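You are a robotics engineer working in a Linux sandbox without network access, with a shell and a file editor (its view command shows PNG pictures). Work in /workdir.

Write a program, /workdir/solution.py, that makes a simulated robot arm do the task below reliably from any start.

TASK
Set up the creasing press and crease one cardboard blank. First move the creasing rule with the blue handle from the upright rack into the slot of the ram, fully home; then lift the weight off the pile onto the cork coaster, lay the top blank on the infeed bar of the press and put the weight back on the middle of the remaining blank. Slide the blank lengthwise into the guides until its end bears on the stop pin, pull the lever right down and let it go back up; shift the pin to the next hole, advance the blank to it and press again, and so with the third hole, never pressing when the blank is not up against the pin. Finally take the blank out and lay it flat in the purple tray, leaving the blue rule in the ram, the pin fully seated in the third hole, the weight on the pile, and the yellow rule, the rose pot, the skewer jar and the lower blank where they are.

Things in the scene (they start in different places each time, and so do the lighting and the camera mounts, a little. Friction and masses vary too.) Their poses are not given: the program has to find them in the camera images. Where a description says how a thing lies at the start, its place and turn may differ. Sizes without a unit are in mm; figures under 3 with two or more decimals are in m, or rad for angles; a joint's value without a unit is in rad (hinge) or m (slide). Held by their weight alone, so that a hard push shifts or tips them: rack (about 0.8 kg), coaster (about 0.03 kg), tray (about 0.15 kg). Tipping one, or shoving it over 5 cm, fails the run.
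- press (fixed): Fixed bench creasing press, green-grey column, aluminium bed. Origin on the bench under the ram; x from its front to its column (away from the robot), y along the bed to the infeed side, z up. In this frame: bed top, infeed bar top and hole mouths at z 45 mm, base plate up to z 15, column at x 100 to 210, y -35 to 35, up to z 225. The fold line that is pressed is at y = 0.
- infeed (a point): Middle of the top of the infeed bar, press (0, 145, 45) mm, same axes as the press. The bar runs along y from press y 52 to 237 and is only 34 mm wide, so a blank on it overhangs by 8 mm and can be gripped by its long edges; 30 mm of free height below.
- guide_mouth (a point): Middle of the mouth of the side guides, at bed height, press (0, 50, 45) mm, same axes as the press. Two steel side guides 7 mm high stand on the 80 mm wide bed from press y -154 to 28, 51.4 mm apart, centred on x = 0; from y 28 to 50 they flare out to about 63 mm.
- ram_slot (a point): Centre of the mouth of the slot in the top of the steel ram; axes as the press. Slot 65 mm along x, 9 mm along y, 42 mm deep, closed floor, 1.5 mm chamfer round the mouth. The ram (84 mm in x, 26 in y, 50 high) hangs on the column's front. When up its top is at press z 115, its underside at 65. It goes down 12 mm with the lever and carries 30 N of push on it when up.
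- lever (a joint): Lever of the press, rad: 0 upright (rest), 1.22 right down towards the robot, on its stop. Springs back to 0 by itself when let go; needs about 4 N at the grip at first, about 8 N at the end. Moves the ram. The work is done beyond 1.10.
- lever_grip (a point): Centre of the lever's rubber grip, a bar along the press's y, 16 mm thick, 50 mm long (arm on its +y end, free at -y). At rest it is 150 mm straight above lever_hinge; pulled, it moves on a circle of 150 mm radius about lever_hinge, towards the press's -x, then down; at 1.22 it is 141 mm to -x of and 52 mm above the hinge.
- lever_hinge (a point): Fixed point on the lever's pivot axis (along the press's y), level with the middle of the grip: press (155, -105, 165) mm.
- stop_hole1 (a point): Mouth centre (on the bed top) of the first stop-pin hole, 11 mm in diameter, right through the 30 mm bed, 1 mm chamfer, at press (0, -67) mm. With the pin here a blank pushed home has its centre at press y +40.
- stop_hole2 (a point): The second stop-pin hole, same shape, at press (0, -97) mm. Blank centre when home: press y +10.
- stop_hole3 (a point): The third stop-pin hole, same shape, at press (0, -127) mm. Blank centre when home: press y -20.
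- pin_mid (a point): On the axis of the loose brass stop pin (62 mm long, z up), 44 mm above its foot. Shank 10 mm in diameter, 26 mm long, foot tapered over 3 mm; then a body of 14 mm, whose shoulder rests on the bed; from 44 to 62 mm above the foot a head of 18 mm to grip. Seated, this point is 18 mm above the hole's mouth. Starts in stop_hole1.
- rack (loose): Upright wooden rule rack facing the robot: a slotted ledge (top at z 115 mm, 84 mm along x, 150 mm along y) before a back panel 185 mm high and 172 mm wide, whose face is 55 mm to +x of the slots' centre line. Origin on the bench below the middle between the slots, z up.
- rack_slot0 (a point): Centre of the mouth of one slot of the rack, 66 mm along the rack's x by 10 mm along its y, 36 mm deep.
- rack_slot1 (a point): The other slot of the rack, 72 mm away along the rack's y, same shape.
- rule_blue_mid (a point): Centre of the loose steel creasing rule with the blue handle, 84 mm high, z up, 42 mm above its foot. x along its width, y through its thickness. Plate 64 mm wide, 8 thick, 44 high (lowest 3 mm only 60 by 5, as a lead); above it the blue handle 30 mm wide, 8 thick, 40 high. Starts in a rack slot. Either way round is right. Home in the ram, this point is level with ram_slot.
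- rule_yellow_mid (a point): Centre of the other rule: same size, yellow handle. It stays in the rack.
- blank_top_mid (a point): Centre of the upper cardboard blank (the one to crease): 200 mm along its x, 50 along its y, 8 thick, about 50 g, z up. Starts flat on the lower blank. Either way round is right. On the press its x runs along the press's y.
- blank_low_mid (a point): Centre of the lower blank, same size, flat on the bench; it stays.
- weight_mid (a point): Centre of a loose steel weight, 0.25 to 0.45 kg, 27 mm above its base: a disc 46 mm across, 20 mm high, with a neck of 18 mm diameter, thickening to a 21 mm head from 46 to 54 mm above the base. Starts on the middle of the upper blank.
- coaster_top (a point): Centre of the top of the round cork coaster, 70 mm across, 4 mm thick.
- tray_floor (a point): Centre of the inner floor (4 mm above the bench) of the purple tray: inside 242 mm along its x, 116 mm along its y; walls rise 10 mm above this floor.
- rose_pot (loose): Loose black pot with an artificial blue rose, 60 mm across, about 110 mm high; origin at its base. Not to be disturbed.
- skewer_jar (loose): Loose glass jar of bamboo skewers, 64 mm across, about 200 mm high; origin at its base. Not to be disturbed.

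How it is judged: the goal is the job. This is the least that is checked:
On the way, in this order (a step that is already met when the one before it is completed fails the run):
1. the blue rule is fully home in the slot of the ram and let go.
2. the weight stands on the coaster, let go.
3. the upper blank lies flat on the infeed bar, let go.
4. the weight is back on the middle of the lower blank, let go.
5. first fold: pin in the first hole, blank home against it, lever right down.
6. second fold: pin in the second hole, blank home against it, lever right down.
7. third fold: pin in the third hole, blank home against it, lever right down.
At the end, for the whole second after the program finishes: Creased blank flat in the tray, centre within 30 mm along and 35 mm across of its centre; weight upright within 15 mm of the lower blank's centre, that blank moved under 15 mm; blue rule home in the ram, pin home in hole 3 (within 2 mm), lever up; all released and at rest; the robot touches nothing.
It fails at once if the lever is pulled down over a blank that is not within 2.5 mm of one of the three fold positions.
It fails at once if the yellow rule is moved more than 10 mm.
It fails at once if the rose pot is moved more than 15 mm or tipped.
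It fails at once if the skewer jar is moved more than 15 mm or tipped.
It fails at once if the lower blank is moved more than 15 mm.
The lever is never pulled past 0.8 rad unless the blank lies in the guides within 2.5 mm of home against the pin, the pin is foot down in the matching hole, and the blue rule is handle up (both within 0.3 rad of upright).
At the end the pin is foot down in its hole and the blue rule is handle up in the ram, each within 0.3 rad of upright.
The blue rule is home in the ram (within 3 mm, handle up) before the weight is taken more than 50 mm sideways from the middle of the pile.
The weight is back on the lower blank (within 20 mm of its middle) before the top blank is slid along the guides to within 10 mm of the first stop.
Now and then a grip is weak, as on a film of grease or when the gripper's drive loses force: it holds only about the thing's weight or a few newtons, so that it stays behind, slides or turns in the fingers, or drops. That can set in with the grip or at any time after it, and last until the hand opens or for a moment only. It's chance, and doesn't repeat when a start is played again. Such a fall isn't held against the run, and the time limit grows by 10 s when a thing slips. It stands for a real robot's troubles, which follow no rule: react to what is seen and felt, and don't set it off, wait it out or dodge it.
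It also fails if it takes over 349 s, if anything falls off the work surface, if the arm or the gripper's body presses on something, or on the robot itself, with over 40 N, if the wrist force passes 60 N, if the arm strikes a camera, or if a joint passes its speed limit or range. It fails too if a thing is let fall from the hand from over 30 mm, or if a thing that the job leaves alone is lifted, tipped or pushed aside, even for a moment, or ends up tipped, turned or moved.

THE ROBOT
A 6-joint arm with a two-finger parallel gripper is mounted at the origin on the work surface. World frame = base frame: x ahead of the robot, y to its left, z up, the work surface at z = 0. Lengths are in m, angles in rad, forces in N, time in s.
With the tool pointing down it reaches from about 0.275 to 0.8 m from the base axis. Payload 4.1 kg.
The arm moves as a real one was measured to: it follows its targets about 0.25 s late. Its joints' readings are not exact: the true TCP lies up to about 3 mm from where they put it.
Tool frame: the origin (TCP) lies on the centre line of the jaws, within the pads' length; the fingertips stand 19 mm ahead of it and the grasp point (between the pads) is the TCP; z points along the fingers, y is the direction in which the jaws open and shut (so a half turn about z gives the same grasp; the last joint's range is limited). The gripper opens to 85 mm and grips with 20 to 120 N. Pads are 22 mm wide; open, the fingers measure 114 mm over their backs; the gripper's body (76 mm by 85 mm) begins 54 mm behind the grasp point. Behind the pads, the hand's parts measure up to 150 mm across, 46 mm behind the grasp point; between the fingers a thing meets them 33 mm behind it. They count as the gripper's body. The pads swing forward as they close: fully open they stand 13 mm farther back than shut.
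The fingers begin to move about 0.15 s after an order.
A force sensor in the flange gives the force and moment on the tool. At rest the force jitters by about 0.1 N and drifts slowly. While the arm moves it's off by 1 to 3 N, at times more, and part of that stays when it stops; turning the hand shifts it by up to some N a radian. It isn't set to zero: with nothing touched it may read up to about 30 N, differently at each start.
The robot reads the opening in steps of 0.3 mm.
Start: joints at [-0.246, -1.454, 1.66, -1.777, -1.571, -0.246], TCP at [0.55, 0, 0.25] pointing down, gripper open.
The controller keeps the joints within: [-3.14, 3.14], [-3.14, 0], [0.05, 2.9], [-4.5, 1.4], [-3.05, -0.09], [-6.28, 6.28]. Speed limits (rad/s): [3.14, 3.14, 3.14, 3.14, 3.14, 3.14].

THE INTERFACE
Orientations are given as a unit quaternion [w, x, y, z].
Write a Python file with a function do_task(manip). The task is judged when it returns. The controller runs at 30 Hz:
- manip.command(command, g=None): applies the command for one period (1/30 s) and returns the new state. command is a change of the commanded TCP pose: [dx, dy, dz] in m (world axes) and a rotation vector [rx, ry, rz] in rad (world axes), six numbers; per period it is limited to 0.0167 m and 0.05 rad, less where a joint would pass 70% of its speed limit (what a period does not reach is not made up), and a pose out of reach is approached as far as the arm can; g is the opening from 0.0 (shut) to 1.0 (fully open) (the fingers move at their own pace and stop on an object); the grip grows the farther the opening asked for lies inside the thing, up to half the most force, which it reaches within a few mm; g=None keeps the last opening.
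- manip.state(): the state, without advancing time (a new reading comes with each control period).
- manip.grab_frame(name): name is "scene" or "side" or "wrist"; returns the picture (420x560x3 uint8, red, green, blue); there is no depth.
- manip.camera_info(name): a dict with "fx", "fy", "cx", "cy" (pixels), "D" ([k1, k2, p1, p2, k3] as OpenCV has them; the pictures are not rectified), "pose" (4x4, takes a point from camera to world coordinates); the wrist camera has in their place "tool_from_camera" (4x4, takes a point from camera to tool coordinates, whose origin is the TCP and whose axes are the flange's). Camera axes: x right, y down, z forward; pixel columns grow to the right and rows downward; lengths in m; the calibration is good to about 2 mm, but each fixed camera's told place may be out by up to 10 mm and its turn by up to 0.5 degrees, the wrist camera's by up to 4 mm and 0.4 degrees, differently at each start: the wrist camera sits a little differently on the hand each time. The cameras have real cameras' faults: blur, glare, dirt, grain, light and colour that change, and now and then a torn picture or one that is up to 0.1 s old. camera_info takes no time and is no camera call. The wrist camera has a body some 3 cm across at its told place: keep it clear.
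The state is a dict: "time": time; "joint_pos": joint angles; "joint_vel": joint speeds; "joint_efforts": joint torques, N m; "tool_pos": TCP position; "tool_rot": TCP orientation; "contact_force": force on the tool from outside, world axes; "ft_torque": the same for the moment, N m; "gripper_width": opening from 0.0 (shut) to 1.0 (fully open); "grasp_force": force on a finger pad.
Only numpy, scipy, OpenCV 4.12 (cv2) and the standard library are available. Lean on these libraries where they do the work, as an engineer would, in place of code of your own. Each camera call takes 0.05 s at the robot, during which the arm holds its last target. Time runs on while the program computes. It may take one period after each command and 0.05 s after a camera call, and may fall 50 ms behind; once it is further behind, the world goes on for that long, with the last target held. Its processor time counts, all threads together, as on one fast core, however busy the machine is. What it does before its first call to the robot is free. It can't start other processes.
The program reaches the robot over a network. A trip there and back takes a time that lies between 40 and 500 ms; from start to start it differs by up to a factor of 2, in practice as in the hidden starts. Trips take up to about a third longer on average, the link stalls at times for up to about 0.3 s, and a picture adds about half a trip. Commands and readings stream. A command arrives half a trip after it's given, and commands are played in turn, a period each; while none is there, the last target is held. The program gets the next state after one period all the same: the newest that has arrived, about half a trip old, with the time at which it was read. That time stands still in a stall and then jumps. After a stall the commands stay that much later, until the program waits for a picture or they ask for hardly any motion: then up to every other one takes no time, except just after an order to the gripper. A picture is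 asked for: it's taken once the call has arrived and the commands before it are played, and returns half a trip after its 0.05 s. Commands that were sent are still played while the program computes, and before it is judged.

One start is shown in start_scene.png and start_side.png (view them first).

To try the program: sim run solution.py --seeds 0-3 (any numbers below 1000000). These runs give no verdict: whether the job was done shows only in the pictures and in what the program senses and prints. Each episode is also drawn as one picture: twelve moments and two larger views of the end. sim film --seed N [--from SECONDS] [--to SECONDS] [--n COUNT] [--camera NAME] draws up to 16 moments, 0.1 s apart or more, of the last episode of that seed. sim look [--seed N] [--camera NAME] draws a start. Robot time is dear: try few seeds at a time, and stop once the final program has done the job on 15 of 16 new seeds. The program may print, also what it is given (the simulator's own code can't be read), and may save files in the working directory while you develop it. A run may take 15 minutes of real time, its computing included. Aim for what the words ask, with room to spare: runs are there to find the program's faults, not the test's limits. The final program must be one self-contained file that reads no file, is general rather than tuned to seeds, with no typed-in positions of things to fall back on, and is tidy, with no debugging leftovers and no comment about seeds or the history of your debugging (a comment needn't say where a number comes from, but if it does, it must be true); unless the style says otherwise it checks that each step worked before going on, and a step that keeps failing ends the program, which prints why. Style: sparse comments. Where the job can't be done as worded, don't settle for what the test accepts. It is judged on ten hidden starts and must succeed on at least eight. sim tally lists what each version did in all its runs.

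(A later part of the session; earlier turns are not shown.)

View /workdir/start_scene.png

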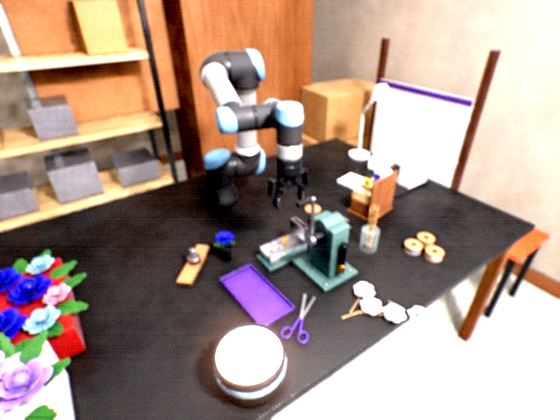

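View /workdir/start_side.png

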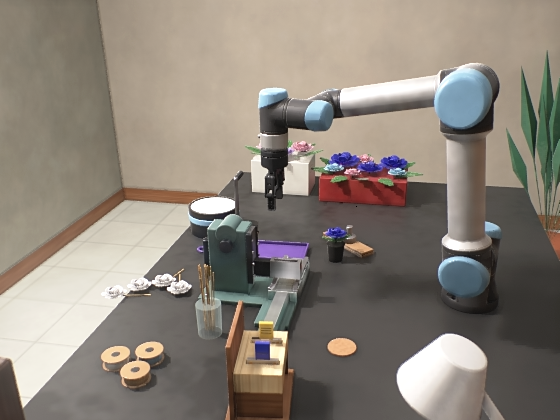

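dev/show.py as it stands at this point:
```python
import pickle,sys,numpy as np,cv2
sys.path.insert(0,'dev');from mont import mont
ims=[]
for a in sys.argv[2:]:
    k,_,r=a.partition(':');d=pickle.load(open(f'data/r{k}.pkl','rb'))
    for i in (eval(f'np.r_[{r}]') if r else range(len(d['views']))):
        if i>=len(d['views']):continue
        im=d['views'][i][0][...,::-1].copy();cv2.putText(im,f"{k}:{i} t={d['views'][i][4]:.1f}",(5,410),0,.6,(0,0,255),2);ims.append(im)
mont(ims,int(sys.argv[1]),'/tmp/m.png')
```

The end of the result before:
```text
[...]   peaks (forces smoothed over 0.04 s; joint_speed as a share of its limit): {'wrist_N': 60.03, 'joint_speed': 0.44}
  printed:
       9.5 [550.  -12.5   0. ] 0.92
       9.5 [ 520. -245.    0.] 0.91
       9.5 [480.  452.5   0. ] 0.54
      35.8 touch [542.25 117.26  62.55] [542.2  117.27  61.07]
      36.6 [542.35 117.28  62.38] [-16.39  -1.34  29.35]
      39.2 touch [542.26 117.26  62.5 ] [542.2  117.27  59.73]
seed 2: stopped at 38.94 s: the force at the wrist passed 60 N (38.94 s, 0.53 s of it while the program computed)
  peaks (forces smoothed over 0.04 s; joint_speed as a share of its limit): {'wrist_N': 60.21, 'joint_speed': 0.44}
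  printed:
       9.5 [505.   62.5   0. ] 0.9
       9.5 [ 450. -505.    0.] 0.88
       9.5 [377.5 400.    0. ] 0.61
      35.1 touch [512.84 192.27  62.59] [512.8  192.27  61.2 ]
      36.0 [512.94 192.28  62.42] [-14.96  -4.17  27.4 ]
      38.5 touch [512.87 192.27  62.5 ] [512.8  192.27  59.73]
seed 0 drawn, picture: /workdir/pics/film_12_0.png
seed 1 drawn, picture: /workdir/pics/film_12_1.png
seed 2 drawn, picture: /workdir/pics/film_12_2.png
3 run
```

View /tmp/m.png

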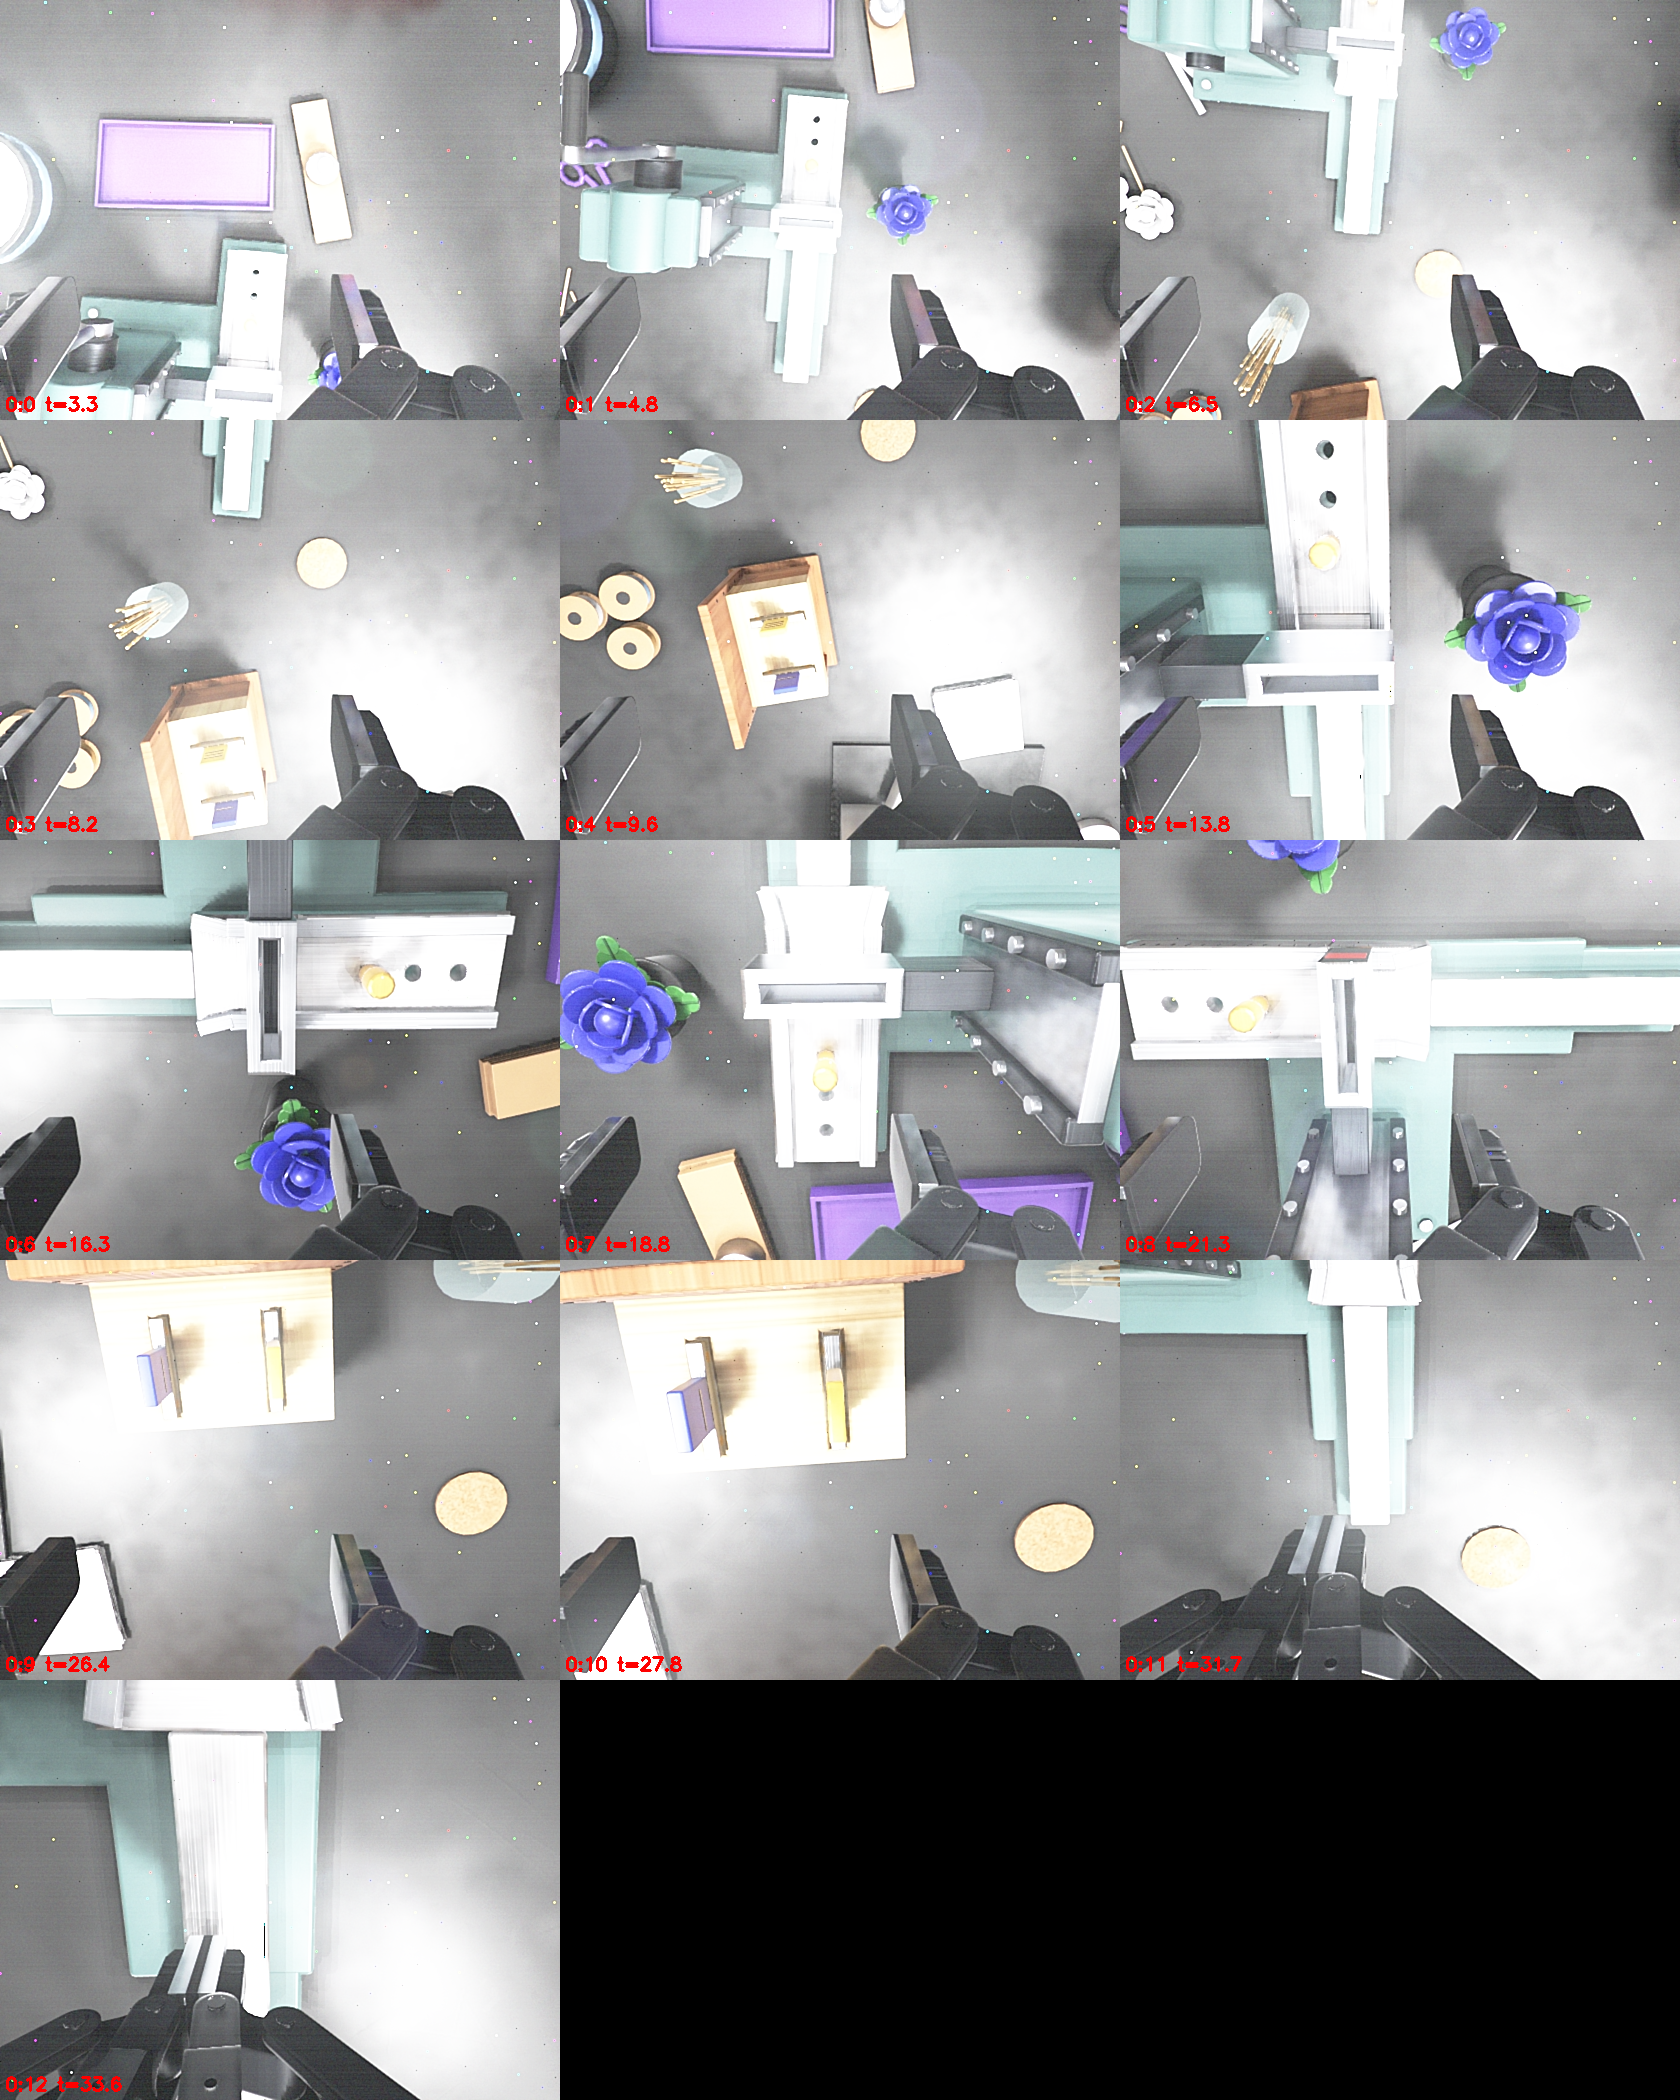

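```bash
cd /workdir; python3 dev/show.py 4 1:3:11 2:3:11; cat > dev/tr.py <<'E'
import pickle,sys,numpy as np
np.set_printoptions(precision=2,suppress=True,linewidth=200)
S=np.array(pickle.load(open(f'data/r{sys.argv[1]}.pkl','rb'))['st'])
S=S[(S[:,0]>=float(sys.argv[2]))&(S[:,0]<=float(sys.argv[3]))][::int(sys.argv[4]) if len(sys.argv)>4 else 1]
for r in S: print('%.2f'%r[0],r[4:7],'lag',r[1:4]-r[4:7],'F',(r[7:10]-r[10:13]).round(1),'w %.1f/%.0f g %.0f'%tuple(r[13:16]))
E
python3 dev/tr.py 0 35.5 37.6 2; python3 dev/tr.py 0 39.9 41; python3 dev/tr.py 0 28.9 30.6 3
```

View /tmp/m.png

```text
35.50 [519.19  24.48  68.34] lag [-0.01 -0.01 -1.27] F [-0.4 -0.7  0. ] w 0.0/0 g 0
35.57 [519.18  24.48  68.06] lag [ 0.   -0.   -1.26] F [-0.5 -0.9 -0.1] w 0.0/0 g 0
35.63 [519.19  24.48  67.8 ] lag [-0.   -0.   -1.26] F [-0.4 -0.6 -0.3] w 0.0/0 g 0
35.70 [519.19  24.48  67.53] lag [-0.   -0.   -1.27] F [-0.7 -0.5 -0.1] w 0.0/0 g 0
35.77 [519.18  24.47  67.26] lag [ 0.    0.   -1.26] F [-0.6 -0.7 -0.1] w 0.0/0 g 0
35.83 [519.19  24.48  67.  ] lag [-0.   -0.   -1.27] F [-1.1 -0.3  0. ] w 0.0/0 g 0
35.90 [519.18  24.48  66.73] lag [ 0.   -0.   -1.26] F [-1.  -0.6  0.4] w 0.0/0 g 0
35.97 [519.19  24.47  66.47] lag [-0.    0.   -1.27] F [-0.6 -0.5  0.4] w 0.0/0 g 0
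36.03 [519.19  24.48  66.2 ] lag [-0.   -0.01 -1.26] F [-0.6 -0.4  0.8] w 0.0/0 g 0
36.10 [519.19  24.48  65.93] lag [-0.   -0.01 -1.26] F [-0.4 -0.4  0.7] w 0.0/0 g 0
36.17 [519.19  24.48  65.66] lag [-0.   -0.   -1.26] F [-0.  -0.3  0.6] w 0.0/0 g 0
36.23 [519.19  24.47  65.4 ] lag [-0.    0.   -1.26] F [-0.1 -0.1 -0.1] w 0.0/0 g 0
36.30 [519.18  24.47  65.13] lag [ 0.    0.   -1.26] F [-0.2  0.  -0.2] w 0.0/0 g 0
36.37 [519.19  24.48  64.87] lag [-0.   -0.   -1.27] F [-0.5 -0.3 -0.1] w 0.0/0 g 0
36.43 [519.19  24.48  64.6 ] lag [-0.   -0.   -1.26] F [-0.6 -0.2 -0.3] w 0.0/0 g 0
36.50 [519.19  24.48  64.33] lag [-0.   -0.01 -1.26] F [-0.5  0.1 -0.2] w 0.0/0 g 0
36.57 [519.19  24.48  64.07] lag [-0.   -0.   -1.27] F [-0.5  0.1  0.1] w 0.0/0 g 0
36.63 [519.19  24.48  63.8 ] lag [-0.   -0.01 -1.27] F [-0.8  0.1  0.1] w 0.0/0 g 0
36.70 [519.19  24.48  63.54] lag [-0.01 -0.   -1.27] F [-0.8 -0.1  0.2] w 0.0/0 g 0
36.77 [519.19  24.48  63.27] lag [-0.   -0.   -1.27] F [-0.8 -0.3 -0.1] w 0.0/0 g 0
36.83 [519.19  24.47  63.  ] lag [-0.    0.   -1.27] F [-0.5 -0.1  0.4] w 0.0/0 g 0
36.90 [519.19  24.47  62.73] lag [-0.01  0.   -1.26] F [-0.3 -0.1  1.2] w 0.0/0 g 1
36.97 [519.23  24.47  62.65] lag [-0.05  0.01 -1.45] F [-4.9  0.6  9.4] w 0.0/0 g 5
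37.03 [519.26  24.46  62.6 ] lag [-0.07  0.01 -1.4 ] F [-7.6  0.7 14.5] w 0.0/0 g 7
37.10 [519.29  24.46  62.55] lag [-0.1   0.01 -1.35] F [-10.5   0.9  20.6] w 0.0/0 g 10
37.17 [519.31  24.46  62.52] lag [-0.13  0.02 -1.32] F [-13.3   1.4  25. ] w 0.0/0 g 12
37.23 [519.33  24.46  62.49] lag [-0.15  0.01 -1.29] F [-14.9   1.5  27.9] w 0.0/0 g 14
37.30 [519.34  24.46  62.48] lag [-0.15  0.01 -1.28] F [-15.7   1.3  29.5] w 0.0/0 g 15
37.37 [519.35  24.46  62.48] lag [-0.16  0.01 -1.28] F [-16.5   1.5  30.7] w 0.0/0 g 15
37.43 [519.35  24.46  62.47] lag [-0.16  0.01 -1.27] F [-16.7   1.4  31.3] w 0.0/0 g 15
37.50 [519.35  24.46  62.47] lag [-0.17  0.01 -1.27] F [-16.7   1.2  31.5] w 0.0/0 g 16
37.57 [519.35  24.46  62.47] lag [-0.17  0.01 -1.27] F [-17.    1.3  31.5] w 0.0/0 g 16
39.90 [519.19  24.48  65.99] lag [-0.   -0.01 -2.53] F [0.2 0.2 0.7] w 0.0/0 g 0
39.93 [519.19  24.48  65.73] lag [-0.   -0.   -2.53] F [0.1 0.1 1. ] w 0.0/0 g 0
39.97 [519.19  24.47  65.46] lag [-0.    0.   -2.53] F [-0.2 -0.1  0.3] w 0.0/0 g 0
40.00 [519.18  24.48  65.19] lag [ 0.   -0.   -2.52] F [0.2 0.2 0.3] w 0.0/0 g 0
40.03 [519.18  24.48  64.92] lag [ 0.   -0.01 -2.52] F [-0.   0.3 -0. ] w 0.0/0 g 0
40.07 [519.18  24.48  64.66] lag [ 0.   -0.   -2.52] F [-0.4 -0.1 -0.2] w 0.0/0 g 0
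40.10 [519.18  24.48  64.39] lag [ 0.   -0.   -2.52] F [-0.6 -0.3  0.2] w 0.0/0 g 0
40.13 [519.18  24.47  64.13] lag [ 0.    0.   -2.53] F [-0.4 -0.   0.1] w 0.0/0 g 0
40.17 [519.19  24.48  63.86] lag [-0.   -0.01 -2.53] F [0.1 0.3 0.6] w 0.0/0 g 0
40.20 [519.18  24.48  63.59] lag [ 0.01 -0.01 -2.53] F [0.  0.  0.7] w 0.0/0 g 0
40.23 [519.18  24.48  63.33] lag [ 0.   -0.   -2.53] F [-0.1 -0.4  0.4] w 0.0/0 g 0
40.27 [519.19  24.48  63.06] lag [-0.   -0.   -2.53] F [-0.4 -0.2  0.7] w 0.0/0 g 0
40.30 [519.19  24.48  62.8 ] lag [-0.   -0.   -2.53] F [-0.5  0.2  0.6] w 0.0/0 g 0
40.33 [519.23  24.47  62.62] lag [-0.04  0.01 -2.62] F [-5.3  0.5 11.7] w 0.0/0 g 6
40.37 [519.26  24.46  62.58] lag [-0.08  0.01 -2.84] F [-8.6  1.2 18. ] w 0.0/0 g 9
40.40 [519.29  24.46  62.53] lag [-0.11  0.01 -2.79] F [-11.6   1.5  23.5] w 0.0/0 g 11
40.43 [519.32  24.46  62.48] lag [-0.14  0.02 -2.75] F [-14.9   1.9  29.2] w 0.0/0 g 14
40.47 [519.35  24.46  62.43] lag [-0.17  0.02 -2.7 ] F [-17.7   2.6  34.6] w 0.0/0 g 17
40.50 [519.38  24.45  62.38] lag [-0.19  0.02 -2.65] F [-21.    2.6  40.3] w 0.0/0 g 20
40.53 [519.41  24.44  62.35] lag [-0.22  0.03 -2.62] F [-23.5   3.   45.3] w 0.0/0 g 22
40.57 [519.42  24.45  62.31] lag [-0.24  0.02 -2.58] F [-25.8   3.4  49.2] w 0.0/0 g 24
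40.60 [519.44  24.45  62.29] lag [-0.25  0.03 -2.56] F [-27.6   3.9  52.3] w 0.0/0 g 26
28.90 [503.12 440.41 279.88] lag [ 0.11 -3.29 -0.04] F [-1.   0.6 -0.3] w 85.0/0 g 0
29.00 [503.11 440.36 279.95] lag [  0.63 -16.37  -0.73] F [-0.5  0.8 -0.1] w 85.0/0 g 0
29.10 [503.14 438.78 279.82] lag [  1.49 -37.74  -1.71] F [-0.5  0.8  0.1] w 80.6/0 g 0
29.20 [503.45 432.33 279.54] lag [  2.31 -60.82  -2.85] F [-1.   0.1 -0.1] w 67.2/0 g 0
29.30 [504.23 418.53 278.96] lag [  2.68 -76.55  -3.69] F [-1.6  0.7  1.3] w 52.6/0 g 0
29.40 [505.49 397.57 278.14] lag [  2.56 -85.11  -4.29] F [-0.8  0.3  0.9] w 37.3/0 g 0
29.50 [506.9  372.15 277.11] lag [  2.29 -89.23  -4.68] F [-0.1  2.5  0.2] w 21.3/0 g 0
29.60 [508.27 344.5  275.89] lag [  2.06 -91.1   -4.88] F [ 0.7  0.8 -2.1] w 5.7/0 g 0
29.70 [509.55 315.8  274.55] lag [  1.92 -91.93  -4.96] F [ 3.8 -0.9 -2.3] w 0.0/0 g 0
29.80 [510.77 286.63 273.13] lag [  1.85 -92.28  -4.97] F [ 3.5 -0.3 -0.6] w 0.0/0 g 0
29.90 [511.93 257.27 271.68] lag [  1.82 -92.45  -4.93] F [ 5.9 -1.9 -2.6] w 0.0/0 g 0
30.00 [513.08 227.84 270.2 ] lag [  1.82 -92.54  -4.87] F [ 4.8 -2.6 -2.3] w 0.0/0 g 0
30.10 [514.21 198.37 268.71] lag [  1.83 -92.61  -4.8 ] F [ 3.9 -5.   1.5] w 0.0/0 g 0
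30.15 [514.78 183.64 267.97] lag [   2.4  -107.4    -5.48] F [ 3.7 -4.7  0.3] w 0.0/0 g 0
30.15 [514.78 183.64 267.97] lag [   3.44 -134.22   -6.77] F [ 3.7 -4.7  0.3] w 0.0/0 g 0
30.40 [516.81 118.25 264.63] lag [  2.08 -86.08  -4.26] F [ 7.2 -8.2 -0.1] w 0.0/0 g 0
30.50 [516.84 104.79 263.95] lag [  2.34 -80.03  -3.94] F [ 6.3 -6.  -0.6] w 0.0/0 g 0
30.60 [517.43  87.81 263.12] lag [  1.76 -63.34  -3.12] F [ 6.7 -7.7 -0.2] w 0.0/0 g 0
```

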